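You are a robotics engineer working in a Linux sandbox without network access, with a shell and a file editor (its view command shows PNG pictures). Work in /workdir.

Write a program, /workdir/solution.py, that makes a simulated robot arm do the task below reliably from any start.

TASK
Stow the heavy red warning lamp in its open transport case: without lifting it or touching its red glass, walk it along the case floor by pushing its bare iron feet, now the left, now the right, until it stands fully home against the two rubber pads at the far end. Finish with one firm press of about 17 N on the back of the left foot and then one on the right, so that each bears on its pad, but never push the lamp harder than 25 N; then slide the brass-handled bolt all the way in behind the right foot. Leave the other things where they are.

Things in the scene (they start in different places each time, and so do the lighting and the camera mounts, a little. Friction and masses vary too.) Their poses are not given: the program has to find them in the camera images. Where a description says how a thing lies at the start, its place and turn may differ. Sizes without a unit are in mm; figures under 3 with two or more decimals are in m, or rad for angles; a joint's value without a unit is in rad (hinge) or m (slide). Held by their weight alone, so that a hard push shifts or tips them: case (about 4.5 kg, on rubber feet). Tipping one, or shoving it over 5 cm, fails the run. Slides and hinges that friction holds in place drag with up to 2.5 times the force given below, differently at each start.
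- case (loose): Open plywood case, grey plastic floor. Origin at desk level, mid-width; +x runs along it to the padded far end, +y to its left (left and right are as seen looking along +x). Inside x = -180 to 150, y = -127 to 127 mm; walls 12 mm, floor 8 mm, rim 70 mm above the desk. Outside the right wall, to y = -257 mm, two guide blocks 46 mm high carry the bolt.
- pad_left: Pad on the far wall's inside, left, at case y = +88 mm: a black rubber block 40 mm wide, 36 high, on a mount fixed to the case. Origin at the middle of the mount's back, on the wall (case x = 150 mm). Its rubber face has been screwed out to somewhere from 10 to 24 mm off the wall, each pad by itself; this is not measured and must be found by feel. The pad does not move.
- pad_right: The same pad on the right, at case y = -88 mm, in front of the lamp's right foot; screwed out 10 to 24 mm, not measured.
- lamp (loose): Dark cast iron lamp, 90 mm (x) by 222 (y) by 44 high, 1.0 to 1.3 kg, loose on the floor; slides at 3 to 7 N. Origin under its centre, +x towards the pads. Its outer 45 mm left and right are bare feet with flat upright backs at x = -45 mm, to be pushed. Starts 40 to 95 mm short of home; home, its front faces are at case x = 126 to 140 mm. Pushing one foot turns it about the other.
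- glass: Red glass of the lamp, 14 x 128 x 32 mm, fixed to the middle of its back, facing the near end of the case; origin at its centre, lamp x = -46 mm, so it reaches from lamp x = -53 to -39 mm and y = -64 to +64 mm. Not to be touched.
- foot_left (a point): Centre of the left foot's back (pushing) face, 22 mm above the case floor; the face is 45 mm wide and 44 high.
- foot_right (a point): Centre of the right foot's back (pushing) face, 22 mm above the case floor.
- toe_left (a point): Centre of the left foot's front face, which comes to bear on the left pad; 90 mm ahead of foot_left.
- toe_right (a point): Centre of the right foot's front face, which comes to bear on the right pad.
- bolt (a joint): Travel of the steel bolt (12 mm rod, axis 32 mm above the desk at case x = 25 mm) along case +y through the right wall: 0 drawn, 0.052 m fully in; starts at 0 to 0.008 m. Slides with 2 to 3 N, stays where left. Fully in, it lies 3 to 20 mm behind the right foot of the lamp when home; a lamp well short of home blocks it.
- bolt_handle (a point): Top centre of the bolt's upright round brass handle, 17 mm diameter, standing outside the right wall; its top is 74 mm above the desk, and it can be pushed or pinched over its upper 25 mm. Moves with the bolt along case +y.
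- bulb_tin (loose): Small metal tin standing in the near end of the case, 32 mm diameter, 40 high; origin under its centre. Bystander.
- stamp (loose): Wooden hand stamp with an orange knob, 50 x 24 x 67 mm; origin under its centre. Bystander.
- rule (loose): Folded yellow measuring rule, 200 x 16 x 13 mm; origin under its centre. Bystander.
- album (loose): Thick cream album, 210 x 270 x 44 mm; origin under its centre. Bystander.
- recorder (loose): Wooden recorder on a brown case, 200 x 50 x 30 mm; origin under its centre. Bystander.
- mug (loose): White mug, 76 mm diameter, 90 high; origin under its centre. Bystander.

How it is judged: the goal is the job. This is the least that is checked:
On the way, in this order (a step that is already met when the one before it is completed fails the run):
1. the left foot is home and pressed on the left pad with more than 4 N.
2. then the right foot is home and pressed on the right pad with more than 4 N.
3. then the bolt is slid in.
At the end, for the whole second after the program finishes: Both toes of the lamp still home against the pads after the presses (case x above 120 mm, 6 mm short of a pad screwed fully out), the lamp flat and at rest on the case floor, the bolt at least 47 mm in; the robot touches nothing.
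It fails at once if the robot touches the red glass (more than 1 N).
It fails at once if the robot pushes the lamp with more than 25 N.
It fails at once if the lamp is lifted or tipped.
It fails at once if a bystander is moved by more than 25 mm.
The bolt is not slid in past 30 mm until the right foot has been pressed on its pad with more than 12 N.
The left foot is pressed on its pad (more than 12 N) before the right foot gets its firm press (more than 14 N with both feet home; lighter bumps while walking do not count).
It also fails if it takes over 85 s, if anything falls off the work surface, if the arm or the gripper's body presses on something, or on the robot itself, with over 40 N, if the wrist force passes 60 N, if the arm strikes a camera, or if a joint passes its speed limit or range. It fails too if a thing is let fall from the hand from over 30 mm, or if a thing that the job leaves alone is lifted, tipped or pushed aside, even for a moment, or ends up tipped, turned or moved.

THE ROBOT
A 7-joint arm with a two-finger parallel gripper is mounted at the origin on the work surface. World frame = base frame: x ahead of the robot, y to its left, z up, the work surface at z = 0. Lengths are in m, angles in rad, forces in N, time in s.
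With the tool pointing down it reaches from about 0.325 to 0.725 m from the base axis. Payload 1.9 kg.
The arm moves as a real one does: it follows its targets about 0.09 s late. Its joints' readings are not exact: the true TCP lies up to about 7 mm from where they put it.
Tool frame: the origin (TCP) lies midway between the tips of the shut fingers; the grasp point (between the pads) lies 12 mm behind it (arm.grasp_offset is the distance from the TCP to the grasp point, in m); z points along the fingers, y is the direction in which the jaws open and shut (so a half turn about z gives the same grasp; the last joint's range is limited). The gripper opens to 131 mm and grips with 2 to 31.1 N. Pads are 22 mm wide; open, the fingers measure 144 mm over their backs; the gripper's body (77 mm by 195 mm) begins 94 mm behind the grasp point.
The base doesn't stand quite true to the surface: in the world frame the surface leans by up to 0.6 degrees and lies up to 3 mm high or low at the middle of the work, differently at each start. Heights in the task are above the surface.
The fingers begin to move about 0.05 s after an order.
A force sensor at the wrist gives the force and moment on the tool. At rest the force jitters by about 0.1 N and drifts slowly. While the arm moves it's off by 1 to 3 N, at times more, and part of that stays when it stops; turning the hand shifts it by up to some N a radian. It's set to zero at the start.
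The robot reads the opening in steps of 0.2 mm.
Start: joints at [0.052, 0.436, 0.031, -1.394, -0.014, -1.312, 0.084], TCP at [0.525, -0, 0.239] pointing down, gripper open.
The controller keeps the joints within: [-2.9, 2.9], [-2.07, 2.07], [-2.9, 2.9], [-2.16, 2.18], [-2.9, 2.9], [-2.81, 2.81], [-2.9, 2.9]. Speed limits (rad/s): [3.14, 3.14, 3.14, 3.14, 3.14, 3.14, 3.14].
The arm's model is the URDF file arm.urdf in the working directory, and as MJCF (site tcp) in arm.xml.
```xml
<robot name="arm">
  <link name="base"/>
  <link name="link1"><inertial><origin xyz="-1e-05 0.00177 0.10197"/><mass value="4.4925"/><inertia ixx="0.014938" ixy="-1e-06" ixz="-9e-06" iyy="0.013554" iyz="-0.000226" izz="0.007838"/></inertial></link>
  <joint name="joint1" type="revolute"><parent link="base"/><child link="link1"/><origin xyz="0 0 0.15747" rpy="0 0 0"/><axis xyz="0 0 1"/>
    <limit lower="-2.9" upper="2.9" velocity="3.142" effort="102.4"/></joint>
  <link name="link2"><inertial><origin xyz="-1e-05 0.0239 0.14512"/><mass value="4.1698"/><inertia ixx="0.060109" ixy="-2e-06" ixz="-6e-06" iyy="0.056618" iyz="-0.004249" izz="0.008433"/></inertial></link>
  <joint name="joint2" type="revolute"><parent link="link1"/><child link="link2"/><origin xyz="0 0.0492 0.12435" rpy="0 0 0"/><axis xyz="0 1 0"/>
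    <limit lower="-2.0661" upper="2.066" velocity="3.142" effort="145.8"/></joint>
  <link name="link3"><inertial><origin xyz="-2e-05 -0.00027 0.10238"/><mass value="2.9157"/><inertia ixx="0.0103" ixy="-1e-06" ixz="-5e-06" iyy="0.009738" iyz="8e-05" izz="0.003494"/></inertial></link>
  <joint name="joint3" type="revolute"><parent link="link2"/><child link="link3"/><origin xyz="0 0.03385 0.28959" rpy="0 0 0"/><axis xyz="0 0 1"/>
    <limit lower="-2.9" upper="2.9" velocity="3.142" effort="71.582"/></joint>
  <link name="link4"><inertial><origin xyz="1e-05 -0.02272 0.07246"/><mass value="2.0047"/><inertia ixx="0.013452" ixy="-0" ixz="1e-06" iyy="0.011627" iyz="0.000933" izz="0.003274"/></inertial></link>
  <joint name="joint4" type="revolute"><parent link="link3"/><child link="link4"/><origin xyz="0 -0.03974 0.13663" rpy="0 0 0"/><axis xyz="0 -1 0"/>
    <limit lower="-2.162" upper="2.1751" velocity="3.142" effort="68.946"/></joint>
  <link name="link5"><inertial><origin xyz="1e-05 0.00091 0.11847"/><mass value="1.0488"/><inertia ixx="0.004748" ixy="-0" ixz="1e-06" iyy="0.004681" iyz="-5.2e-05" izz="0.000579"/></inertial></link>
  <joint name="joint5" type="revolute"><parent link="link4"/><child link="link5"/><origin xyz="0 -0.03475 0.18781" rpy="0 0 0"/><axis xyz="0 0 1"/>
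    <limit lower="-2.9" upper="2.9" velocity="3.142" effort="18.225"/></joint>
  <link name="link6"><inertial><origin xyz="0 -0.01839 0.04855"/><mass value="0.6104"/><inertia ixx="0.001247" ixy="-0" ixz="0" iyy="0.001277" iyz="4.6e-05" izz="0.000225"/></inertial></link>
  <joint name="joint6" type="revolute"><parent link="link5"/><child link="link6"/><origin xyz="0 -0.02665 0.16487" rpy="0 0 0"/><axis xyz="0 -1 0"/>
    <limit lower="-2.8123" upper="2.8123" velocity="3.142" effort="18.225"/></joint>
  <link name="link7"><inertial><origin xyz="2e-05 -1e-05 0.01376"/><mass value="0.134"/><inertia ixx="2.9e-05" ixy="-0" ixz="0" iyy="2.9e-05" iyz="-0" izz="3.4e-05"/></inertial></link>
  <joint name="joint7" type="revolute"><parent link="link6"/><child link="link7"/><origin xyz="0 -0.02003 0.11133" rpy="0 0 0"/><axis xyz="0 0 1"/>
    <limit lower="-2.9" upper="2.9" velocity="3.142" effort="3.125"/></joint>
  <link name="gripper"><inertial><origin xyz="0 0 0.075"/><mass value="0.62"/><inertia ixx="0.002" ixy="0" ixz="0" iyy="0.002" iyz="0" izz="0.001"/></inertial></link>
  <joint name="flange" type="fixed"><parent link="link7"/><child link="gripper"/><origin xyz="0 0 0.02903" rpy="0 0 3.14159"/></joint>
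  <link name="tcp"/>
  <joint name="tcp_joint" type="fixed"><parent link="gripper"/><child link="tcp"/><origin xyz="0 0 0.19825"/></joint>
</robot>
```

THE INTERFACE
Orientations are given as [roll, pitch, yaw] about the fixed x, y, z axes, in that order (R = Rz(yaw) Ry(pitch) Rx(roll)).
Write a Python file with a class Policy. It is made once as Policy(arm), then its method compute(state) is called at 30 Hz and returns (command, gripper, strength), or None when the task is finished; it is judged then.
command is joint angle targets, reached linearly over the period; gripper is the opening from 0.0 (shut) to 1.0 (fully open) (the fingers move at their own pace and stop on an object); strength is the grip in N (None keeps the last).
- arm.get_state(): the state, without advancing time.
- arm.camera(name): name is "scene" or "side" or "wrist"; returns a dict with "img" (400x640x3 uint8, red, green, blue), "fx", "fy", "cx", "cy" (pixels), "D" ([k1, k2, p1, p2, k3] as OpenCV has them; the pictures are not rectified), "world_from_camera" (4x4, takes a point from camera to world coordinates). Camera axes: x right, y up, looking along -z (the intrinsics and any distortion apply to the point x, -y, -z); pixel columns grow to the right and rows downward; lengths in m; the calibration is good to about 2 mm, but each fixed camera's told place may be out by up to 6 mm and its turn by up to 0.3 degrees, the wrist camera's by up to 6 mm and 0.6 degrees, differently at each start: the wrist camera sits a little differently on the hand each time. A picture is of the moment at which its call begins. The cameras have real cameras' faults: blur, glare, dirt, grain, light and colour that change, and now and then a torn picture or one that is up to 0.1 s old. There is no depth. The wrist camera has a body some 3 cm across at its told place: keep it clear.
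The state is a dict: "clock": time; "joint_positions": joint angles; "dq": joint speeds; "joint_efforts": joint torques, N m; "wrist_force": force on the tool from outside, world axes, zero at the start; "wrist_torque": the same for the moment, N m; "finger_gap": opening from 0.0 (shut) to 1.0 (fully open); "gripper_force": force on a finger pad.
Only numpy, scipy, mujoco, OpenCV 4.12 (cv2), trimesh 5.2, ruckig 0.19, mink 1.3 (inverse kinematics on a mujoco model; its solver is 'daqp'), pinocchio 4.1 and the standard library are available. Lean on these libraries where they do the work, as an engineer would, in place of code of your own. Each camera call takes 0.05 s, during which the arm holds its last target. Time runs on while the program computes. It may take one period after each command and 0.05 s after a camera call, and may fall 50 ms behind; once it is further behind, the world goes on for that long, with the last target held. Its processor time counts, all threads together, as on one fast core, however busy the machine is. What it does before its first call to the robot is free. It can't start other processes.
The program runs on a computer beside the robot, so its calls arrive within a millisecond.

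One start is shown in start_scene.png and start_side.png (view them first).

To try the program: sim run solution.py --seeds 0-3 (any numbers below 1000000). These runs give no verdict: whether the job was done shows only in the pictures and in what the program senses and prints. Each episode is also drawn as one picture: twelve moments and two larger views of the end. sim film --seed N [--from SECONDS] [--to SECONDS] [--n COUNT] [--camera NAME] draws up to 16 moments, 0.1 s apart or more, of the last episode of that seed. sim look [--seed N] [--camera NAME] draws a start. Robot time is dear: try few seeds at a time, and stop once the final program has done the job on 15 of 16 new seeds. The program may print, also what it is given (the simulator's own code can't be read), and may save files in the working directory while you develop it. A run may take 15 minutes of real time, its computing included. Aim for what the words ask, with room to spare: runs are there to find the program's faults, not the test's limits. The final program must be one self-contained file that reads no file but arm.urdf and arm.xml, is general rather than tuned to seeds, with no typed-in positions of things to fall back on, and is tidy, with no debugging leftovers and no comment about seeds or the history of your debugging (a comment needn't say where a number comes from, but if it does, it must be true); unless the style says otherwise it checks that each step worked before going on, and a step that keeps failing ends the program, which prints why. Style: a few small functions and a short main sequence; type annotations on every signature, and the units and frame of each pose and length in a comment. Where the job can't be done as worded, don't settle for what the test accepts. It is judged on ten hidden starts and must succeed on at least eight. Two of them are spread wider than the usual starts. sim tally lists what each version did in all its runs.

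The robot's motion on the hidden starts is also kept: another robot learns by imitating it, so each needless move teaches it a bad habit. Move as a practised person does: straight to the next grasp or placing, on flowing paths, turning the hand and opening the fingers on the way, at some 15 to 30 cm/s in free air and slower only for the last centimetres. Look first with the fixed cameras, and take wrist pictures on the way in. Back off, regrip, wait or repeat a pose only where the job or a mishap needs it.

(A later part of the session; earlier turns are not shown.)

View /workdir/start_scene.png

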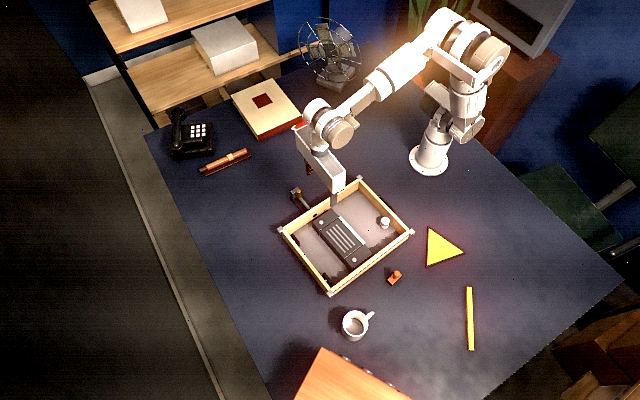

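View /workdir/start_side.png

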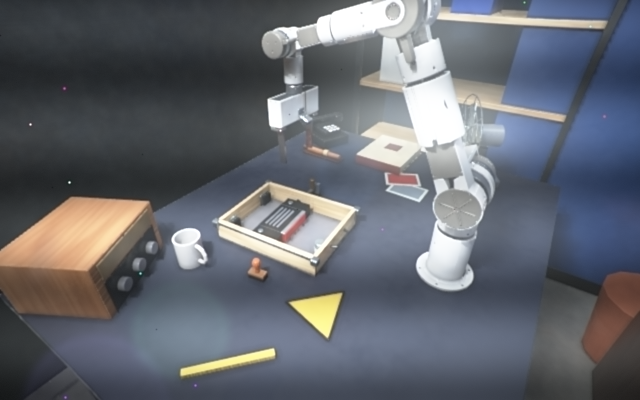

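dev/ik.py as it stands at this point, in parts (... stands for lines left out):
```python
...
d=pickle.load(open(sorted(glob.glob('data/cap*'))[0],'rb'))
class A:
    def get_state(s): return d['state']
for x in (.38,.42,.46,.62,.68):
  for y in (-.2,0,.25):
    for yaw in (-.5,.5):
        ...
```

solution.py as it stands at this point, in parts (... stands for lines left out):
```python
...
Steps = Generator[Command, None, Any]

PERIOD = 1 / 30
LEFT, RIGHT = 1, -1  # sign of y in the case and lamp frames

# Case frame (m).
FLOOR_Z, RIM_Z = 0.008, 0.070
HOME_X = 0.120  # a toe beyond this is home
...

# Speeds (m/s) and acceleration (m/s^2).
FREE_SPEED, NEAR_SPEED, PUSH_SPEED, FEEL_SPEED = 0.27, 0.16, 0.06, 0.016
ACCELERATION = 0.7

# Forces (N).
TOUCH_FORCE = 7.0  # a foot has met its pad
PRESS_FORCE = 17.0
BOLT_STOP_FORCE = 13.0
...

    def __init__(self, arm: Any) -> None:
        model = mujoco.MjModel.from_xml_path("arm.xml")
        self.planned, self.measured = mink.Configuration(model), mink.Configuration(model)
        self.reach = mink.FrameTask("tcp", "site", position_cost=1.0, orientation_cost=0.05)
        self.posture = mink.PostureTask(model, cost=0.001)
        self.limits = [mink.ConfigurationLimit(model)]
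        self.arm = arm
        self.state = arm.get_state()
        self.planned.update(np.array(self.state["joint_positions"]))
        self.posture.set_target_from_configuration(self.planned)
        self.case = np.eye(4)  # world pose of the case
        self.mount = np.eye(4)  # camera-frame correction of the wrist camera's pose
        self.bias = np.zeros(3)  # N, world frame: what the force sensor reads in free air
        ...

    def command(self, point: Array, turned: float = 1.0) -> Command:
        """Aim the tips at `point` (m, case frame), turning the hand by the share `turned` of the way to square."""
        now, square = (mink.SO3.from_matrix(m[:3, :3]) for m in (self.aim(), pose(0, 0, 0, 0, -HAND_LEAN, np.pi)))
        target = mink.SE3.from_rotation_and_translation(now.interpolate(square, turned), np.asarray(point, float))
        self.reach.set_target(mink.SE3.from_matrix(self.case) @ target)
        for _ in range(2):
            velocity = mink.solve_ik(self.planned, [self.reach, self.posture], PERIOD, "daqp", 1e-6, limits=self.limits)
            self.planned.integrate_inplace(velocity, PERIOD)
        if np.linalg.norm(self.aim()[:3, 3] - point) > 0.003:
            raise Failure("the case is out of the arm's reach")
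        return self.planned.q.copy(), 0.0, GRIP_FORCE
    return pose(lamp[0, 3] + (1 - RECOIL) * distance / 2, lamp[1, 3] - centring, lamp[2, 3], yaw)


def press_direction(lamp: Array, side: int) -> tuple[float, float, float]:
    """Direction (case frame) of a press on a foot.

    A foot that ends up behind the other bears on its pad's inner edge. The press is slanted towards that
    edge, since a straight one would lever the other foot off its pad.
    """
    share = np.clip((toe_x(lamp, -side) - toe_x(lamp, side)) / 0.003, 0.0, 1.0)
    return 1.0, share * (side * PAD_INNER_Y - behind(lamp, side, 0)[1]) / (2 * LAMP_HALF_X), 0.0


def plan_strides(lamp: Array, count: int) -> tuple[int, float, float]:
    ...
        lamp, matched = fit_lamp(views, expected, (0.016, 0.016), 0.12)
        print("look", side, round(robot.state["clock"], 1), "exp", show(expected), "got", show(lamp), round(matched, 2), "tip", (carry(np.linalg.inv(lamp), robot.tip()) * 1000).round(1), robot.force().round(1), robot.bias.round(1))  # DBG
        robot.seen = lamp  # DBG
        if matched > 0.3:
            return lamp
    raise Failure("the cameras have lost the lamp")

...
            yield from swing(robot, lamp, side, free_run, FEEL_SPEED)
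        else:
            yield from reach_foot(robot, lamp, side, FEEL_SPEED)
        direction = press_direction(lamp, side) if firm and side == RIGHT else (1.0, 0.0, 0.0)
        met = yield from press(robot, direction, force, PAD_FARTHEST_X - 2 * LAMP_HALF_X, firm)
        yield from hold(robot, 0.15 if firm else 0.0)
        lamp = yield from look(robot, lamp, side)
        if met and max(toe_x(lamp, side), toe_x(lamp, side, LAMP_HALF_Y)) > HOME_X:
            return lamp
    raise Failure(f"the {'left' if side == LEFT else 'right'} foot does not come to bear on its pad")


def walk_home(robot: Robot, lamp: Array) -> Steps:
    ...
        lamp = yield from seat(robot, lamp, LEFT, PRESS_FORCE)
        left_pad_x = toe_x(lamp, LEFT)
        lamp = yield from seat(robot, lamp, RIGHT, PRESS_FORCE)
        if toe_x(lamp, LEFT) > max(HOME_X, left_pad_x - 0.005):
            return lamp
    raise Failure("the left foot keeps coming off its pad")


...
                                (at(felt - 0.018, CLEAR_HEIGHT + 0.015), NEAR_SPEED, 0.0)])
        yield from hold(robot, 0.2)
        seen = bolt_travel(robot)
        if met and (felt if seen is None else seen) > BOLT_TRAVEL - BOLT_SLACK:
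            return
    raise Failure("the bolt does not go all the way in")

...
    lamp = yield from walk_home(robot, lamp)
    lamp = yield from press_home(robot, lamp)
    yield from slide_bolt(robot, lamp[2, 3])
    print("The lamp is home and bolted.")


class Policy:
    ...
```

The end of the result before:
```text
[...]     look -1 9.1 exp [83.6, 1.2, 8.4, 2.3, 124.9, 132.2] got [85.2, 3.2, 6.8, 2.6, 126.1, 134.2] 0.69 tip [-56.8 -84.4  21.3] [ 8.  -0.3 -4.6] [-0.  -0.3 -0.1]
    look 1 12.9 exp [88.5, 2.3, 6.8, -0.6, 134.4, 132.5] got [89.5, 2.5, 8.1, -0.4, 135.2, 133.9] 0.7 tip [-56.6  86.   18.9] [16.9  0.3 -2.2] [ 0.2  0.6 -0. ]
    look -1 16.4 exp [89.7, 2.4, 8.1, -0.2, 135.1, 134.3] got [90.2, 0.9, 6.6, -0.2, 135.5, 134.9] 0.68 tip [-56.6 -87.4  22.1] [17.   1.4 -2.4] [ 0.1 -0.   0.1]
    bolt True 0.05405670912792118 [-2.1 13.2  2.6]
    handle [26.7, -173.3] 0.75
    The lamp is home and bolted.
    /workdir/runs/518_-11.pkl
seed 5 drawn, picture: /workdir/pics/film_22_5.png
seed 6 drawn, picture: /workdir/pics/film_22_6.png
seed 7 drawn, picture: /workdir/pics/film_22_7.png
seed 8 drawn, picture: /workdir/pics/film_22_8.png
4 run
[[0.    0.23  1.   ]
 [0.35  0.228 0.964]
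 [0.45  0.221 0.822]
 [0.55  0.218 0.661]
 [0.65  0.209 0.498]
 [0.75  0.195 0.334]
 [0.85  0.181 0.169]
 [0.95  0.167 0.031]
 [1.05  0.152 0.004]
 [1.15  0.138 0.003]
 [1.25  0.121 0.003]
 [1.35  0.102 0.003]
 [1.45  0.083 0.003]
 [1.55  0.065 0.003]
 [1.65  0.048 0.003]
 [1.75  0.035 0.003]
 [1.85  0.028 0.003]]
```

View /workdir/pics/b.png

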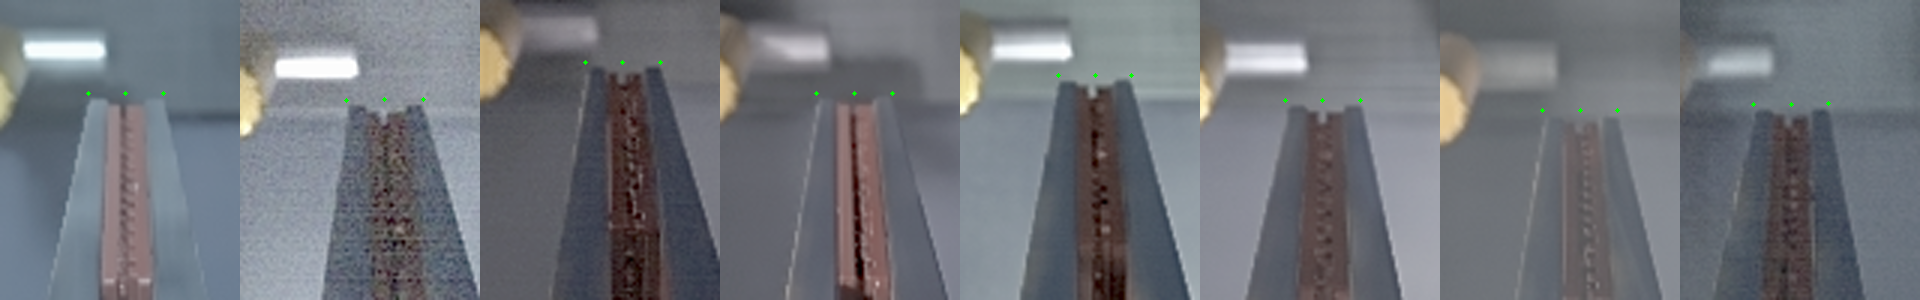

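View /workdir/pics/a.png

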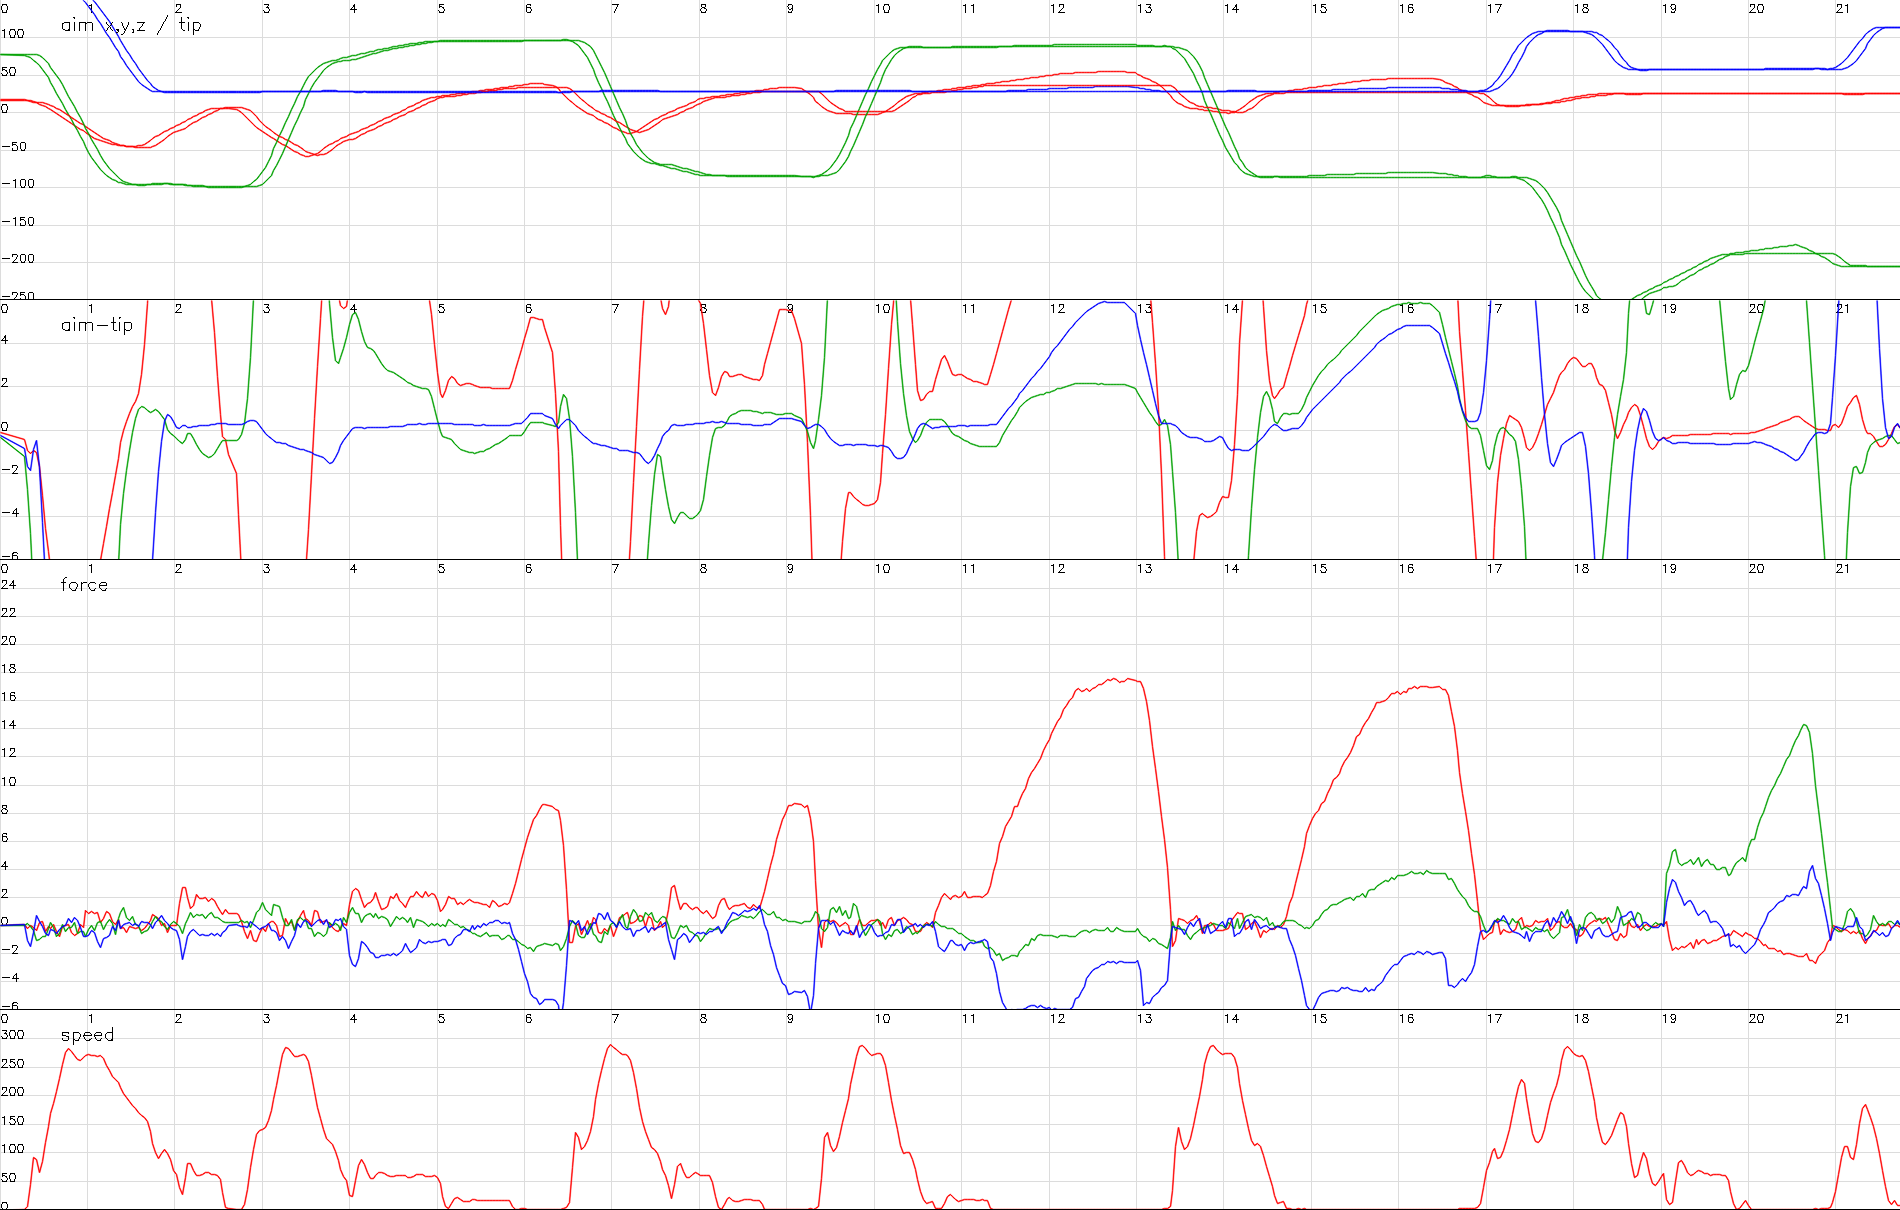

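```bash
cd /workdir; python - <<'E'
s=open('solution.py').read()
def rep(a,b):
    global s
    assert s.count(a)==1,a
    s=s.replace(a,b)
s=''.join(l for l in s.splitlines(True) if '# DBG' not in l)
rep('''        self.planned, self.measured =''','''        model.jnt_range[:] += JOINT_MARGIN, -JOINT_MARGIN
        self.planned, self.measured =''')
rep("orientation_cost=0.05","orientation_cost=0.1")
rep("mink.PostureTask(model, cost=0.001)","mink.PostureTask(model, cost=[0.001, 0.001, 0.03, 0.001, 0.001, 0.001, 0.001])  # elbow up")
rep("self.limits = [mink.ConfigurationLimit(model)]","self.limits = [mink.ConfigurationLimit(model),\n                       mink.VelocityLimit(model, {model.joint(k).name: JOINT_SPEED for k in range(model.njnt)})]")
rep("ACCELERATION = 0.7\n","ACCELERATION = 0.7\nJOINT_SPEED = 2.2  # rad/s\nJOINT_MARGIN = 0.04  # rad kept from the ends of each joint's range\n")
rep('''        self.case = np.eye(4)''','''        self.attitude = mink.SO3.from_matrix(self.tool()[:3, :3])  # commanded turn of the tool, world frame
        self.case = np.eye(4)''')
a=s.index("        now, square = (");b=s.index("        if np.linalg.norm(self.aim()[:3, 3] - point)")
s=s[:a]+'''        square = mink.SO3.from_matrix((self.case @ pose(0, 0, 0, 0, -HAND_LEAN, np.pi))[:3, :3])
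        self.attitude = self.attitude.interpolate(square, turned)
        self.reach.set_target(mink.SE3.from_rotation_and_translation(self.attitude, carry(self.case, point)))
        for _ in range(2):
            velocity = mink.solve_ik(self.planned, [self.reach, self.posture], PERIOD / 2, "daqp", limits=self.limits)
            self.planned.integrate_inplace(velocity, PERIOD / 2)
'''+s[b:]
rep("- point) > 0.003","- point) > 0.006")
rep('''        if matched > 0.3:
''','''        if matched > 0.3 and abs(robot.tip()[0] - behind(lamp, side, 0.001)[0]) < 0.006:
''')
rep('''def press_direction(lamp: Array, side: int) -> tuple[float, float, float]:
    """Direction (case frame) of a press on a foot.

    A foot that ends up behind the other bears on its pad's inner edge. The press is slanted towards that
    edge, since a straight one would lever the other foot off its pad.
    """
    share = np.clip((toe_x(lamp, -side) - toe_x(lamp, side)) / 0.003, 0.0, 1.0)
    return 1.0, share * (side * PAD_INNER_Y - behind(lamp, side, 0)[1]) / (2 * LAMP_HALF_X), 0.0
''','''def last_press_direction(lamp: Array) -> tuple[float, float, float]:
    """Direction (case frame) of the firm press on the right foot.

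    If that foot ends up behind the left, it bears on its pad's inner edge. The press is then slanted
    towards that edge, since a straight one would lever the left foot off its pad.
    """
    share = np.clip((toe_x(lamp, LEFT) - toe_x(lamp, RIGHT)) / 0.003, 0.0, 1.0)
    return 1.0, share * (-PAD_INNER_Y - behind(lamp, RIGHT, 0)[1]) / (2 * LAMP_HALF_X), 0.0
''')
rep("press_direction(lamp, side) if","last_press_direction(lamp) if")
rep('''lamp")


def look''','''lamp")


def look''')
rep('''        if toe_x(lamp, LEFT) > max(HOME_X, left_pad_x - 0.005):
''','''        if toe_x(lamp, LEFT) > max(HOME_X, left_pad_x - 0.005):
            print(f"The lamp is home: toes at case x = {toe_x(lamp, LEFT):.3f} and {toe_x(lamp, RIGHT):.3f} m.")
''')
rep('''LAMP_HALF_Y)) > HOME_X:
''','''LAMP_HALF_Y)) > HOME_X:
            print(f"The {FOOT_NAMES[side]} foot bears on its pad at case x = {toe_x(lamp, side):.3f} m, "
                  f"pushed with {robot.force()[0]:.1f} N.")
''')
rep("{'left' if side == LEFT else 'right'}","{FOOT_NAMES[side]}")
rep("lamp frames\n",'lamp frames\nFOOT_NAMES = {LEFT: "left", RIGHT: "right"}\n')
rep('''        if met and (felt if seen is None else seen) > BOLT_TRAVEL - BOLT_SLACK:
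''','''        reached = felt if seen is None else seen
        if met and reached > BOLT_TRAVEL - BOLT_SLACK:
            print(f"The bolt is against its stop, {reached:.3f} m in.")
''')
rep('''    print("The lamp is home and bolted.")\n''','')
open('solution.py','w').write(s)
s=open('dev/hook.py').read()
s+='''
_look=look
def look(robot,lamp,side):
    l=yield from _look(robot,lamp,side); robot.seen=l; return l
'''
open('dev/hook.py','w').write(s)
E
sed -i 's/(.38,.42,.46,.62,.68)/(.38,.42,.46,.58,.62)/; s/(-.5,.5)/(-.35,.35)/; s/(-.2,0,.25)/(-.15,0,.25)/' dev/ik.py; python dev/ik.py; cat solution.py; awk 'length>120' solution.py
```

```text
0.38 -0.15 -0.35 ok tilt 0.117 dq 1.44 [0.88 0.58 0.37 2.12 0.37 1.31 0.54]
0.38 -0.15 0.35 ok tilt 0.123 dq 1.42 [0.66 0.81 0.49 2.12 0.51 1.31 1.15]
0.38 0 -0.35 the case is out of the arm's reach 70
0.38 0 0.35 the case is out of the arm's reach 43
0.38 0.25 -0.35 ok tilt 0.118 dq 1.43 [1.02 0.7  0.34 2.12 0.23 1.31 1.4 ]
0.38 0.25 0.35 ok tilt 0.077 dq 1.52 [0.95 0.64 0.23 2.12 0.23 1.31 0.72]
0.42 -0.15 -0.35 ok tilt 0.067 dq 1.40 [0.82 0.62 0.2  2.12 0.21 1.31 0.45]
0.42 -0.15 0.35 ok tilt 0.078 dq 1.26 [0.61 0.88 0.32 2.12 0.37 1.31 0.97]
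0.42 0 -0.35 ok tilt 0.139 dq 1.52 [0.57 0.6  0.43 2.12 0.4  1.31 0.81]
0.42 0 0.35 ok tilt 0.112 dq 1.31 [0.55 0.71 0.39 2.12 0.4  1.31 0.73]
0.42 0.25 -0.35 ok tilt 0.059 dq 1.15 [0.87 0.75 0.15 2.12 0.13 1.31 1.33]
0.42 0.25 0.35 ok tilt 0.028 dq 1.15 [0.87 0.69 0.06 2.12 0.09 1.31 0.62]
0.46 -0.15 -0.35 ok tilt 0.020 dq 1.02 [0.76 0.67 0.03 2.12 0.07 1.31 0.44]
0.46 -0.15 0.35 ok tilt 0.038 dq 1.14 [0.58 0.96 0.14 2.12 0.21 1.31 0.91]
0.46 0 -0.35 ok tilt 0.082 dq 1.53 [0.52 0.66 0.24 2.12 0.22 1.31 0.84]
0.46 0 0.35 ok tilt 0.061 dq 1.08 [0.4  0.79 0.21 2.12 0.23 1.31 0.71]
0.46 0.25 -0.35 ok tilt 0.001 dq 0.99 [0.81 0.82 0.03 2.12 0.13 1.31 1.26]
0.46 0.25 0.35 ok tilt 0.000 dq 0.75 [0.8  0.75 0.03 2.07 0.08 1.31 0.54]
0.58 -0.15 -0.35 ok tilt 0.000 dq 0.83 [0.63 0.89 0.03 1.83 0.06 1.31 0.42]
0.58 -0.15 0.35 ok tilt 0.030 dq 2.20 [0.48 1.4  0.04 1.88 0.03 1.71 0.82]
0.58 0 -0.35 ok tilt 0.000 dq 0.96 [0.41 0.89 0.03 1.94 0.08 1.31 0.72]
0.58 0 0.35 ok tilt 0.000 dq 0.83 [0.3  1.06 0.03 1.92 0.02 1.35 0.64]
0.58 0.25 -0.35 ok tilt 0.000 dq 1.30 [0.68 1.06 0.03 1.79 0.1  1.31 1.1 ]
0.58 0.25 0.35 ok tilt 0.000 dq 0.86 [0.64 0.96 0.03 1.71 0.06 1.31 0.37]
0.62 -0.15 -0.35 ok tilt 0.000 dq 0.93 [0.59 0.98 0.03 1.7  0.06 1.31 0.41]
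0.62 -0.15 0.35 ok tilt 0.098 dq 2.20 [0.45 1.43 0.04 1.76 0.02 1.71 0.8 ]
0.62 0 -0.35 ok tilt 0.000 dq 1.06 [0.39 0.98 0.03 1.81 0.08 1.31 0.69]
0.62 0 0.35 ok tilt 0.001 dq 1.05 [0.28 1.22 0.03 1.79 0.02 1.54 0.62]
0.62 0.25 -0.35 ok tilt 0.000 dq 1.53 [0.64 1.19 0.03 1.66 0.09 1.33 1.05]
0.62 0.25 0.35 ok tilt 0.000 dq 0.95 [0.59 1.06 0.03 1.57 0.05 1.34 0.33]
"""Walk the warning lamp home in its case, press both feet on their pads, and slide the bolt in.

Units are m, rad, N and s. Poses are 4x4 matrices. Frames:
  world  the robot's base.
  case   origin on the desk, +x towards the pads, +y to the left, +z up.
  lamp   origin under its centre, +x towards the pads.
  tool   origin between the shut fingertips, +z along the fingers, +y along the jaws.
"""
from __future__ import annotations

from collections import deque
from dataclasses import dataclass
from typing import Any, Generator, Optional, Sequence

import cv2
import mink
import mujoco
import numpy as np
from scipy.spatial.transform import Rotation

Array = np.ndarray
Command = tuple[Array, float, float]
Steps = Generator[Command, None, Any]

PERIOD = 1 / 30
LEFT, RIGHT = 1, -1  # sign of y in the case and lamp frames
FOOT_NAMES = {LEFT: "left", RIGHT: "right"}

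# Case frame (m).
FLOOR_Z, RIM_Z = 0.008, 0.070
HOME_X = 0.120  # a toe beyond this is home
SAFE_X = 0.119  # a toe short of this cannot be on its pad
PAD_NEAREST_X, PAD_FARTHEST_X, PAD_INNER_Y = 0.126, 0.140, 0.068
BOLT_X, BOLT_TRAVEL, BOLT_SLACK = 0.025, 0.052, 0.004
HANDLE_DRAWN_Y, HANDLE_TOP_Z, HANDLE_RADIUS = -0.225, 0.074, 0.0085

# Lamp frame (m).
LAMP_HALF_X, LAMP_HALF_Y, LAMP_TOP_Z = 0.045, 0.111, 0.044
FOOT_Y = 0.0885
GLASS_BACK_X = -0.053

# Fingertip heights (m) above the case floor.
FOOT_HEIGHT = 0.020
HANDLE_HEIGHT = 0.049  # on the handle, above the guide blocks
CLEAR_HEIGHT = 0.090  # above the rim and the handle

# The shut fingers.
TIP_HALF_X, TIP_HALF_Y = 0.011, 0.007  # m, tool frame
HAND_LEAN = 0.06  # rad, tips ahead of the wrist so that they meet a foot at mid-height

# Walking.
MAX_LEAD = 0.046  # m by which one foot may get ahead of the other
RECOIL = 0.2  # share of a push by which the other foot slips back
CROSSING_GAP = 0.030  # m between the fingers and the feet's backs while passing the glass
TRIES = 3

# Speeds (m/s) and acceleration (m/s^2).
FREE_SPEED, NEAR_SPEED, PUSH_SPEED, FEEL_SPEED = 0.27, 0.16, 0.06, 0.016
ACCELERATION = 0.7
JOINT_SPEED = 2.2  # rad/s
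JOINT_MARGIN = 0.04  # rad kept from the ends of each joint's range

# Forces (N).
TOUCH_FORCE = 7.0  # a foot has met its pad
PRESS_FORCE = 17.0
BOLT_STOP_FORCE = 13.0
BLOCKED_FORCE = 9.0
GRIP_FORCE = 30.0
YIELD_RATE = np.array([0.001, 0.004, 0.001])  # m/s per N of unwanted force, along the case's axes


class Failure(Exception):
    """A step did not work, so the job cannot go on."""


# ---------------------------------------------------------------- geometry

def pose(x: float, y: float, z: float, yaw: float = 0.0, pitch: float = 0.0, roll: float = 0.0) -> Array:
    """Pose from a position (m) and turns (rad) about the fixed z, y and x axes."""
    matrix = np.eye(4)
    matrix[:3, :3] = Rotation.from_euler("xyz", [roll, pitch, yaw]).as_matrix()
    matrix[:3, 3] = x, y, z
    return matrix


def carry(frame: Array, points: Array | Sequence) -> Array:
    """Points (m) given in a frame, expressed in that frame's parent."""
    return np.asarray(points) @ frame[:3, :3].T + frame[:3, 3]


# ---------------------------------------------------------------- what things look like

@dataclass
class Outline:
    """Edges of a thing in its own frame. Seen from above, `tint` is higher on each edge's left."""
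    edges: Array  # rows of point (m) and unit direction
    tint: Optional[tuple[float, float, float]]  # weights of log R, G, B; None for any change of colour


def line(start: Sequence[float], end: Sequence[float], pitch: float) -> Array:
    """Edge samples about `pitch` (m) apart between two points (m)."""
    step = np.subtract(end, start)
    count = max(1, round(np.linalg.norm(step) / pitch))
    points = start + np.outer((np.arange(count) + 0.5) / count, step)
    return np.c_[points, np.tile(step / np.linalg.norm(step), (count, 1))]


def patch(x0: float, x1: float, y0: float, y1: float, z: float, pitch: float) -> Array:
    """Edge samples of a level rectangle (m): bright inside, or dark inside if y0 > y1."""
    corners = [(x0, y0, z), (x1, y0, z), (x1, y1, z), (x0, y1, z)]
    return np.vstack([line(a, b, pitch) for a, b in zip(corners, corners[1:] + corners[:1])])


def disc(x: float, y: float, z: float, radius: float) -> Array:
    """Edge samples of a level, bright disc (m)."""
    angles = np.linspace(0, 2 * np.pi, 20, endpoint=False)
    return np.array([(x + radius * c, y + radius * s, z, -s, c, 0) for c, s in zip(np.cos(angles), np.sin(angles))])


def case_outline(eye: Array) -> Outline:
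    """Where the plywood meets the desk or the case floor, seen from `eye` (m, case frame)."""
    outside = patch(-0.192, 0.162, -0.139, 0.139, RIM_Z, 0.008)
    inside = patch(-0.180, 0.150, 0.127, -0.127, RIM_Z, 0.008)
    for edges, base in ((outside, 0.0), (inside, FLOOR_Z)):
        faces_eye = np.cross(edges[:, 3:], eye - edges[:, :3])[:, 2] < 0
        edges[faces_eye, 2] = base
    return Outline(np.vstack([outside, inside]), (1.5, 0.3, -1.4))


def lamp_outline() -> Outline:
    """The light ribs, studs and bezel on top of the lamp (m, lamp frame)."""
    ribs = [patch(x - 0.0035, x + 0.0035, -0.05, 0.05, LAMP_TOP_Z, 0.005) for x in (-0.017, -0.003, 0.011, 0.025)]
    studs = [disc(0.018, y, LAMP_TOP_Z, 0.008) for y in (-FOOT_Y, FOOT_Y)]
    bezel = patch(GLASS_BACK_X, -0.039, -0.066, 0.066, LAMP_TOP_Z, 0.004)
    return Outline(np.vstack(ribs + studs + [bezel]), (0.3, 0.4, 0.3))


def finger_outline() -> Outline:
    """Silhouette of the fully open fingers in the wrist camera (m, tool frame)."""
    edges = []
    for side in (1, -1):
        y = side * 0.0655
        edges += [line((0.010, y, -0.002), (-0.010, y, -0.002), 0.001),
                  line((-0.010, y, -0.002), (-0.010, y, -0.062), 0.003),
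                  line((0.011, side * 0.0701, -0.004), (0.011, side * 0.0734, -0.087), 0.004)]
    return Outline(np.vstack(edges), None)


LAMP = lamp_outline()
FINGERS = finger_outline()
HANDLE = Outline(disc(0, 0, 0, HANDLE_RADIUS), (1.2, 0.5, -0.9))


# ---------------------------------------------------------------- fitting outlines to pictures

class View:
    """One picture and its camera's pose (m), which is in the world frame until `rebase` changes that."""

    def __init__(self, shot: dict[str, Any]) -> None:
        self.image = cv2.log(cv2.GaussianBlur(shot["img"].astype(np.float32), (0, 0), 0.7) + 12.0)
        self.focal = np.array([shot["fx"], shot["fy"]])
        self.centre = np.array([shot["cx"], shot["cy"]])
        self.distortion = shot["D"]
        self.camera = np.array(shot["world_from_camera"])

    def rebase(self, frame: Array) -> View:
        """Work in `frame` from now on."""
        self.camera = np.linalg.inv(frame) @ self.camera
        return self

    def project(self, points: Array) -> Array:
        """Pixels (column, row) at which points (m) appear."""
        local = (points - self.camera[:3, 3]) @ self.camera[:3, :3]
        depth = np.maximum(-local[..., 2], 1e-3)
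        x, y = np.clip(local[..., 0] / depth, -1.1, 1.1), np.clip(-local[..., 1] / depth, -1.1, 1.1)
        k1, k2, p1, p2, k3 = self.distortion
        r2 = x * x + y * y
        gain = 1 + r2 * (k1 + r2 * (k2 + r2 * k3)) + 2 * (p1 * y + p2 * x)
        return np.stack([x * gain + p2 * r2, y * gain + p1 * r2], -1) * self.focal + self.centre

    def normals(self, edges: Array, frame: Array) -> Array:
        """Unit image normals, to the left, of the edges of a thing at pose `frame`."""
        start, end = (self.project(carry(frame, edges[:, :3] + step * edges[:, 3:])) for step in (0, 1e-3))
        return (end - start)[:, ::-1] * [1, -1] / (np.linalg.norm(end - start, axis=1, keepdims=True) + 1e-9)

    def sample(self, pixels: Array) -> Array:
        """Log colours at a 2-D array of pixels; NaN outside the picture."""
        return cv2.remap(self.image, pixels.astype(np.float32), None, cv2.INTER_LINEAR, borderValue=(np.nan,) * 3)

    def contrast(self, pixels: Array, across: Array, tint: Optional[Sequence[float]]) -> Array:
        """Rise in tint from `pixels - across` to `pixels + across`."""
        change = np.nan_to_num(self.sample(pixels + across) - self.sample(pixels - across))
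        if tint is None:
            return np.abs(change @ np.float32([1, 1, 1])) / 3 + 2 * np.abs(change[..., 0] - change[..., 1])
        return change @ np.float32(tint)


Sighting = tuple[View, Outline]


def search(sightings: Sequence[Sighting], around: Array, reach: tuple[float, float], yaws: Array, cell: float) -> Array:
    """Best pose on a grid of `cell` (m) and `yaws` (rad), within `reach` (m, x and y) of pose `around`."""
    half = int(np.linalg.norm(sightings[0][1].edges[:, :2], axis=1).max() / cell) + 2
    xs, ys = (cell * np.arange(-n, n + 1) for n in (half + int(r / cell) for r in reach))
    scores = np.zeros((len(yaws), len(xs) - 2 * half, len(ys) - 2 * half), np.float32)
    turns = [pose(0, 0, 0, yaw) for yaw in yaws]
    for view, outline in sightings:
        for z in np.unique(outline.edges[:, 2]):
            grid = carry(around, np.stack(np.meshgrid(xs, ys, z, indexing="ij"), -1)[:, :, 0])
            slope = np.nan_to_num(np.dstack(np.gradient(view.sample(view.project(grid)) @ np.float32(outline.tint))))
            field = cv2.GaussianBlur(slope / (np.linalg.norm(slope, axis=2, keepdims=True) + 0.05), (0, 0), 0.7)
            windows = np.lib.stride_tricks.sliding_window_view(np.moveaxis(field, 2, 0).copy(), scores.shape[1:], (1, 2))
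            edges = outline.edges[outline.edges[:, 2] == z]
            for score, turn in zip(scores, turns):
                rows, columns = np.rint(carry(turn, edges[:, :3])[:, :2].T / cell).astype(int) + half
                normals = carry(turn, edges[:, 3:]).T[[1, 0]] * [[-1], [1]]
                score += np.tensordot(normals.astype(np.float32), windows[:, rows, columns], 2)
    k, i, j = np.unravel_index(scores.argmax(), scores.shape)
    return around @ pose(xs[i + half], ys[j + half], 0, yaws[k])


def find_edges(view: View, outline: Outline, frame: Array, reach: int) -> tuple[Array, Array, Array]:
    """Outline points (m) that have an edge within `reach` (px), their image normals, and the offsets (px)."""
    normals = view.normals(outline.edges, frame)[:, None]
    offsets = np.arange(-reach - 0.5, reach + 0.6, 0.5)
    pixels = view.project(carry(frame, outline.edges[:, :3]))[:, None] + offsets[:, None] * normals
    rise = view.contrast(pixels, 0.7 * normals, outline.tint)
    rows, peak = np.arange(len(rise)), rise[:, 1:-1].argmax(axis=1) + 1
    before, at, after = (rise[rows, peak + k] for k in (-1, 0, 1))
    seen = (at > 0.025) & (at > before) & (at > after)
    offset = offsets[peak] + 0.25 * (after - before) / np.maximum(2 * at - before - after, 1e-6)
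    return outline.edges[seen, :3], normals[seen, 0], offset[seen]


def refine(sightings: Sequence[Sighting], guess: Array, spread: Sequence[float],
           reaches: Sequence[int]) -> tuple[Array, float]:
    """Pose that lays the outlines on the pictures' edges, and how many outlines' worth of points matched.

    `spread` is the uncertainty of `guess` in x, y, z (m) and yaw, pitch, roll (rad); 0 holds a value fixed.
    """
    free = np.diag(spread)[np.nonzero(spread)]
    shift = np.zeros(len(free))
    for reach in reaches:
        frames = [guess @ pose(*(shift @ free + 0.01 * axis)) for axis in [np.zeros(6), *free]]
        slopes, offsets = [], []
        for view, outline in sightings:
            points, normals, offset = find_edges(view, outline, frames[0], reach)
            pixels = view.project(np.array([carry(frame, points) for frame in frames]))
            slopes.append(((pixels[1:] - pixels[0]) * normals).sum(axis=2).T / 0.01)
            offsets.append(offset)
        slopes, offsets, step = np.vstack(slopes), np.concatenate(offsets), np.zeros(len(free))
        for _ in range(8):  # reweighted least squares, with the guess as a prior
            weighted = 0.2 * slopes.T / (1 + ((offsets - slopes @ step) / (0.3 * reach)) ** 2)
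            step = np.linalg.solve(weighted @ slopes + np.eye(len(free)), weighted @ offsets - shift)
        shift += step
    matched = np.sum(np.abs(offsets - slopes @ step) < 1.0) / len(sightings[0][1].edges)
    return guess @ pose(*shift @ free), float(matched)


def case_sighting(view: View, case: Array) -> Sighting:
    """A view paired with the case's outline, for a case at about pose `case`."""
    return view, case_outline(carry(np.linalg.inv(case), view.camera[:3, 3]))


def find_case(views: Sequence[View]) -> tuple[Array, float]:
    """World pose of the case, searched for over the arm's whole reach, and its match."""
    middle = pose(0.525, 0, 0)
    rough = search([case_sighting(view, middle) for view in views], middle, (0.2, 0.3), np.radians(np.arange(-48, 49, 4)), 0.008)
< truncated lines 299-412 >
...ys)
        straight = np.linspace(points[-1], entry, 2 + int(np.linalg.norm(entry - points[-1]) / 0.0005))[1:]
        u = np.linspace(0, 1, 41)[1:, None]
        points += [*straight, *((1 - u) ** 2 * entry + 2 * u * (1 - u) * corner + u ** 2 * leave)]
        limits += [speed] * len(straight) + list(np.linspace(speed, legs[onward - 1][1], 40))
    distinct = np.r_[True, np.linalg.norm(np.diff(points, axis=0), axis=1) > 1e-7]
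    points, limits = np.array(points)[distinct], np.array(limits)[distinct]
    lengths = np.linalg.norm(np.diff(points, axis=0), axis=1)
    bends = np.linalg.norm(np.diff(np.diff(points, axis=0) / lengths[:, None], axis=0), axis=1)
    limits[1:-1] = np.minimum(limits[1:-1], np.sqrt(ACCELERATION * (lengths[1:] + lengths[:-1]) / (2 * bends + 1e-9)))
    limits[-1] = last_speed
    gain = 2 * ACCELERATION * np.r_[0, np.cumsum(lengths)]
    speeds = np.sqrt(np.minimum(np.minimum.accumulate(limits ** 2 - gain) + gain,
                                np.minimum.accumulate((limits ** 2 + gain)[::-1])[::-1] - gain).clip(0))
    times = np.r_[0, np.cumsum(2 * lengths / (speeds[1:] + speeds[:-1] + 1e-6))]
    ticks = np.linspace(0, times[-1], 1 + max(1, round(times[-1] / PERIOD)))[1:]
    return np.column_stack([np.interp(ticks, times, axis) for axis in points.T])


def travel(robot: Robot, legs: Sequence[Leg], first_speed: float = 0.0, last_speed: float = 0.0) -> Steps:
    """Follow the legs, squaring the hand to the case on the way. Returns False if something blocked the way."""
    last = robot.aim()[:3, 3]
    path = plan_path(last, legs, first_speed, last_speed)
    turn_left = 1 + np.cos(np.linspace(0, np.pi, len(path) + 1))
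    for k, point in enumerate(path):
        if robot.force() @ (point - last) > BLOCKED_FORCE * np.linalg.norm(point - last):
            return False
        yield robot.command(point, 1 - turn_left[k + 1] / turn_left[k])
        last = point
    return True


def move(robot: Robot, legs: Sequence[Leg], last_speed: float = 0.0) -> Steps:
    """Take any load off the fingers, then follow the legs through free air."""
    unload = [(robot.tip(), PUSH_SPEED, 0.003)] if np.linalg.norm(robot.force()) > 4.0 else []
    if not (yield from travel(robot, [*unload, *legs], 0.0, last_speed)):
        yield from travel(robot, [(robot.tip(), PUSH_SPEED, 0.0)])
        raise Failure("the hand ran into something on its way")
    robot.tare()


def hold(robot: Robot, seconds: float) -> Steps:
    """Keep the present aim."""
    for _ in range(round(seconds / PERIOD)):
        yield robot.planned.q.copy(), 0.0, GRIP_FORCE


def press(robot: Robot, direction: Sequence[float], force: float, end: float, firm: bool = False) -> Steps:
    """Feel along the case axis nearest `direction` until `force` (N) is met; False if the tips get to `end` (m).

    The loaded arm gives sideways and downwards, so the aim yields to keep the force along `direction`.
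    A firm press eases up to its force instead of stopping as it passes it.
    """
    axis = int(np.argmax(direction))
    point = robot.aim()[:3, 3]
    for _ in range(round(6.0 / PERIOD)):
        pushing = robot.force()
        short = force - pushing[axis]
        if short < 0.1 or robot.tip()[axis] > end:
            break
        point[axis] += PERIOD * (min(FEEL_SPEED, 0.003 + 0.004 * short) if firm else FEEL_SPEED)
        if pushing[axis] > 4.5:
            point -= PERIOD * YIELD_RATE * (pushing - pushing[axis] * np.array(direction) / direction[axis])
        yield robot.command(point)
    return short < 0.1


# ---------------------------------------------------------------- the lamp (poses in the case frame)

def toe_x(lamp: Array, side: int, y: float = FOOT_Y) -> float:
    """How far along the case (m) a foot's front face is, at `y` (m) from the lamp's middle."""
    return float(carry(lamp, (LAMP_HALF_X, side * y, 0))[0])


def behind(lamp: Array, side: int, gap: float, height: float = FOOT_HEIGHT) -> Array:
    """Fingertip position (m, case frame) `gap` (m) behind a foot and `height` (m) above the floor."""
    return carry(lamp, (-LAMP_HALF_X - TIP_HALF_X - gap, side * FOOT_Y, height))


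def pushed(lamp: Array, side: int, distance: float) -> Array:
    """Pose that the lamp should take when one foot is pushed by `distance` (m), edging to the case's middle."""
    yaw = np.arcsin(np.clip(lamp[1, 0] - side * (1 + RECOIL) * distance / (2 * FOOT_Y), -0.6, 0.6))
    centring = np.clip(lamp[1, 3], -0.1 * abs(distance), 0.1 * abs(distance))
    return pose(lamp[0, 3] + (1 - RECOIL) * distance / 2, lamp[1, 3] - centring, lamp[2, 3], yaw)


def last_press_direction(lamp: Array) -> tuple[float, float, float]:
    """Direction (case frame) of the firm press on the right foot.

    If that foot ends up behind the left, it bears on its pad's inner edge. The press is then slanted
    towards that edge, since a straight one would lever the left foot off its pad.
    """
    share = np.clip((toe_x(lamp, LEFT) - toe_x(lamp, RIGHT)) / 0.003, 0.0, 1.0)
    return 1.0, share * (-PAD_INNER_Y - behind(lamp, RIGHT, 0)[1]) / (2 * LAMP_HALF_X), 0.0


def plan_strides(lamp: Array, count: int) -> tuple[int, float, float]:
    """For `count` strides, the last taking the left foot home: the first foot, its stride (m) and the lead (m)."""
    side = LEFT if count % 2 else RIGHT
    behind_by = toe_x(lamp, -side) - toe_x(lamp, side)
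    to_go = (PAD_NEAREST_X + PAD_FARTHEST_X) / 2 - LAMP_HALF_X - lamp[0, 3]
    gain = (1 - RECOIL) / (1 + RECOIL) / 2  # advance of the lamp's middle per change of lead
    lead = (to_go - gain * behind_by) / (0.5 + gain * (2 * count - 1))
    return side, (min(lead, MAX_LEAD) + behind_by) / (1 + RECOIL), lead


def survey(robot: Robot) -> Steps:
    """Find the case and the lamp. The wrist camera, set right on the fingers, ties them to the hand."""
    for _ in range(TRIES):
        scene, side = (View(robot.arm.camera(name)) for name in ("scene", "side"))
        rough, matched = find_case([scene, side])
        if matched > 0.6:
            break
    else:
        raise Failure("the fixed cameras do not show the case")
    robot.overview = scene.rebase(fit_case(scene, rough)[0]).camera
    robot.mount = fit_mount(robot.wrist_view(), robot.tool())
    for _ in range(TRIES):
        wrist = robot.wrist_view()
        robot.case, case_matched = fit_case(wrist, rough)
        lamp, lamp_matched = fit_lamp([wrist.rebase(robot.case), scene], pose(0.02, 0, FLOOR_Z), (0.07, 0.02), 0.24)
        if case_matched > 0.4 and lamp_matched > 0.6:
            return lamp
        yield from move(robot, [((-0.03, 0, 0.24), FREE_SPEED, 0.0)])
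        yield from hold(robot, 0.2)
    raise Failure("the wrist camera does not show the case and the lamp")


def look(robot: Robot, lamp: Array, side: int) -> Steps:
    """Find the lamp again while the fingers rest on the foot they have just pushed."""
    yield from hold(robot, 0.13)
    expected = pushed(lamp, side, robot.tip()[0] - behind(lamp, side, 0)[0])
    for attempt in range(TRIES):
        views = [robot.wrist_view().rebase(robot.case)] + ([robot.scene_view()] if attempt else [])
        lamp, matched = fit_lamp(views, expected, (0.016, 0.016), 0.12)
        if matched > 0.3 and abs(robot.tip()[0] - behind(lamp, side, 0.001)[0]) < 0.006:
            return lamp
    raise Failure("the cameras have lost the lamp")


def reach_foot(robot: Robot, lamp: Array, side: int, last_speed: float) -> Steps:
    """Bring the fingers to just behind a foot: down from above, or round the glass from the other foot."""
    here = robot.tip()
    if here[2] > RIM_Z:
        legs = [(behind(lamp, side, 0.022, CLEAR_HEIGHT + 0.015), FREE_SPEED, 0.06),
                (behind(lamp, side, 0.022), NEAR_SPEED, 0.018)]
    elif side * here[1] < 0:
        legs = [(behind(lamp, -side, 0) - (CROSSING_GAP, 0, 0), NEAR_SPEED, 0.035),
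                (behind(lamp, side, CROSSING_GAP), FREE_SPEED, 0.035)]
    else:
        legs = [(behind(lamp, side, 0.012), PUSH_SPEED, 0.0)]
    yield from move(robot, legs + [(behind(lamp, side, 0.003), PUSH_SPEED, 0.0)], last_speed)


def swing(robot: Robot, lamp: Array, side: int, distance: float, last_speed: float) -> Steps:
    """Go to a foot and push it by `distance` (m) along the arc on which it turns."""
    yield from reach_foot(robot, lamp, side, PUSH_SPEED)
    arc = [(behind(pushed(lamp, side, share * distance), side, 0), PUSH_SPEED, distance / 8) for share in (0.33, 0.67, 1.0)]
    yield from travel(robot, arc, PUSH_SPEED, last_speed)


def stride(robot: Robot, lamp: Array, side: int, distance: float) -> Steps:
    """Push one foot forward by `distance` (m). Returns the lamp's new pose."""
    goal = toe_x(lamp, side) + distance
    for _ in range(TRIES):
        yield from swing(robot, lamp, side, goal - toe_x(lamp, side), 0.0)
        lamp = yield from look(robot, lamp, side)
        if toe_x(lamp, side) > min(goal - 0.012, HOME_X):
            return lamp
    raise Failure("the lamp does not move when its foot is pushed")


def seat(robot: Robot, lamp: Array, side: int, force: float) -> Steps:
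    """Push one foot until it bears on its pad with `force` (N) behind it. Returns the lamp's new pose."""
    firm = force > TOUCH_FORCE
    for _ in range(TRIES):
        free_run = SAFE_X - toe_x(lamp, side)
        if free_run > 0.004:
            yield from swing(robot, lamp, side, free_run, FEEL_SPEED)
        else:
            yield from reach_foot(robot, lamp, side, FEEL_SPEED)
        direction = last_press_direction(lamp) if firm and side == RIGHT else (1.0, 0.0, 0.0)
        met = yield from press(robot, direction, force, PAD_FARTHEST_X - 2 * LAMP_HALF_X, firm)
        yield from hold(robot, 0.15 if firm else 0.0)
        lamp = yield from look(robot, lamp, side)
        if met and max(toe_x(lamp, side), toe_x(lamp, side, LAMP_HALF_Y)) > HOME_X:
            print(f"The {FOOT_NAMES[side]} foot bears on its pad at case x = {toe_x(lamp, side):.3f} m, "
                  f"pushed with {robot.force()[0]:.1f} N.")
            return lamp
    raise Failure(f"the {FOOT_NAMES[side]} foot does not come to bear on its pad")


def walk_home(robot: Robot, lamp: Array) -> Steps:
    """Walk the lamp in as few strides as it takes until both feet have met their pads. Returns its pose."""
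    count = next(n for n in range(1, 20) if plan_strides(lamp, n)[2] <= MAX_LEAD)
    for to_go in range(count, 1, -1):
        side, distance, _ = plan_strides(lamp, to_go)
        lamp = yield from stride(robot, lamp, side, max(min(distance, SAFE_X - toe_x(lamp, side)), 0.005))
    lamp = yield from seat(robot, lamp, LEFT, TOUCH_FORCE)
    return (yield from seat(robot, lamp, RIGHT, TOUCH_FORCE))


def press_home(robot: Robot, lamp: Array) -> Steps:
    """The two firm presses, left then right, which must leave both feet on their pads. Returns the lamp's pose."""
    for _ in range(TRIES):
        lamp = yield from seat(robot, lamp, LEFT, PRESS_FORCE)
        left_pad_x = toe_x(lamp, LEFT)
        lamp = yield from seat(robot, lamp, RIGHT, PRESS_FORCE)
        if toe_x(lamp, LEFT) > max(HOME_X, left_pad_x - 0.005):
            print(f"The lamp is home: toes at case x = {toe_x(lamp, LEFT):.3f} and {toe_x(lamp, RIGHT):.3f} m.")
            return lamp
    raise Failure("the left foot keeps coming off its pad")


# ---------------------------------------------------------------- the bolt

def bolt_travel(robot: Robot) -> Optional[float]:
    """How far in (m) the wrist camera sees the bolt, measured from the case's wall; None if it cannot tell."""
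    view = robot.wrist_view()
    view.rebase(refine([case_sighting(view, robot.case)], robot.case, (0, 0.004, 0, 0, 0, 0), (10, 4))[0])
    halfway = pose(BOLT_X, HANDLE_DRAWN_Y + BOLT_TRAVEL / 2, HANDLE_TOP_Z)
    rough = search([(view, HANDLE)], halfway, (0.008, 0.036), np.zeros(1), 0.001)
    handle, matched = refine([(view, HANDLE)], rough, (0.003, 0.003, 0, 0, 0, 0), (4, 3))
    return float(handle[1, 3]) - HANDLE_DRAWN_Y if matched > 0.5 else None


def slide_bolt(robot: Robot, floor_z: float) -> Steps:
    """Push the handle with the back of a finger until the bolt meets its stop, then lift clear.

    `floor_z` (m, case frame) is the floor's height as last seen from close by.
    """
    def at(travel_in: float, height: float) -> Array:
        """Fingertip position (m, case frame) against the handle with the bolt `travel_in` (m) in."""
        return np.array([BOLT_X, HANDLE_DRAWN_Y + travel_in - HANDLE_RADIUS - TIP_HALF_Y, floor_z + height])

    back = robot.tip() - (0.018, 0, 0)
    legs = [(back, PUSH_SPEED, 0.012), ((back[0], back[1], floor_z + CLEAR_HEIGHT + 0.01), FREE_SPEED, 0.03)]
    for _ in range(TRIES):
        legs += [(at(-0.018, CLEAR_HEIGHT + 0.01), FREE_SPEED, 0.03), (at(-0.018, HANDLE_HEIGHT), NEAR_SPEED, 0.012)]
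        yield from move(robot, legs + [(at(-0.004, HANDLE_HEIGHT), PUSH_SPEED, 0.0)], PUSH_SPEED)
        yield from travel(robot, [(at(BOLT_TRAVEL - 0.002, HANDLE_HEIGHT), PUSH_SPEED, 0.0)], PUSH_SPEED, FEEL_SPEED)
        met = yield from press(robot, (0.0, 1.0, 0.0), BOLT_STOP_FORCE, at(BOLT_TRAVEL + 0.012, 0)[1])
        felt = robot.tip()[1] - at(0, 0)[1]
        legs = []
        yield from move(robot, [(at(felt - 0.018, HANDLE_HEIGHT), PUSH_SPEED, 0.012),
                                (at(felt - 0.018, CLEAR_HEIGHT + 0.015), NEAR_SPEED, 0.0)])
        yield from hold(robot, 0.2)
        seen = bolt_travel(robot)
        reached = felt if seen is None else seen
        if met and reached > BOLT_TRAVEL - BOLT_SLACK:
            print(f"The bolt is against its stop, {reached:.3f} m in.")
            return
    raise Failure("the bolt does not go all the way in")


# ---------------------------------------------------------------- the job

def stow_lamp(robot: Robot) -> Steps:
    """The whole job."""
    lamp = yield from survey(robot)
    lamp = yield from walk_home(robot, lamp)
    lamp = yield from press_home(robot, lamp)
    yield from slide_bolt(robot, lamp[2, 3])


class Policy:
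    """Runs the job one control period at a time."""

    def __init__(self, arm: Any) -> None:
        cv2.setNumThreads(1)
        self.robot = Robot(arm)
        self.steps = stow_lamp(self.robot)

    def compute(self, state: dict[str, Any]) -> Optional[Command]:
        """The next joint targets (rad), opening and grip (N), or None at the end."""
        self.robot.update(state)
        try:
            return next(self.steps, None)
        except Failure as failure:
            print(f"Stopped: {failure}")
            return None
            windows = np.lib.stride_tricks.sliding_window_view(np.moveaxis(field, 2, 0).copy(), scores.shape[1:], (1, 2))
    rough = search([case_sighting(view, middle) for view in views], middle, (0.2, 0.3), np.radians(np.arange(-48, 49, 4)), 0.008)
    arc = [(behind(pushed(lamp, side, share * distance), side, 0), PUSH_SPEED, distance / 8) for share in (0.33, 0.67, 1.0)]
```

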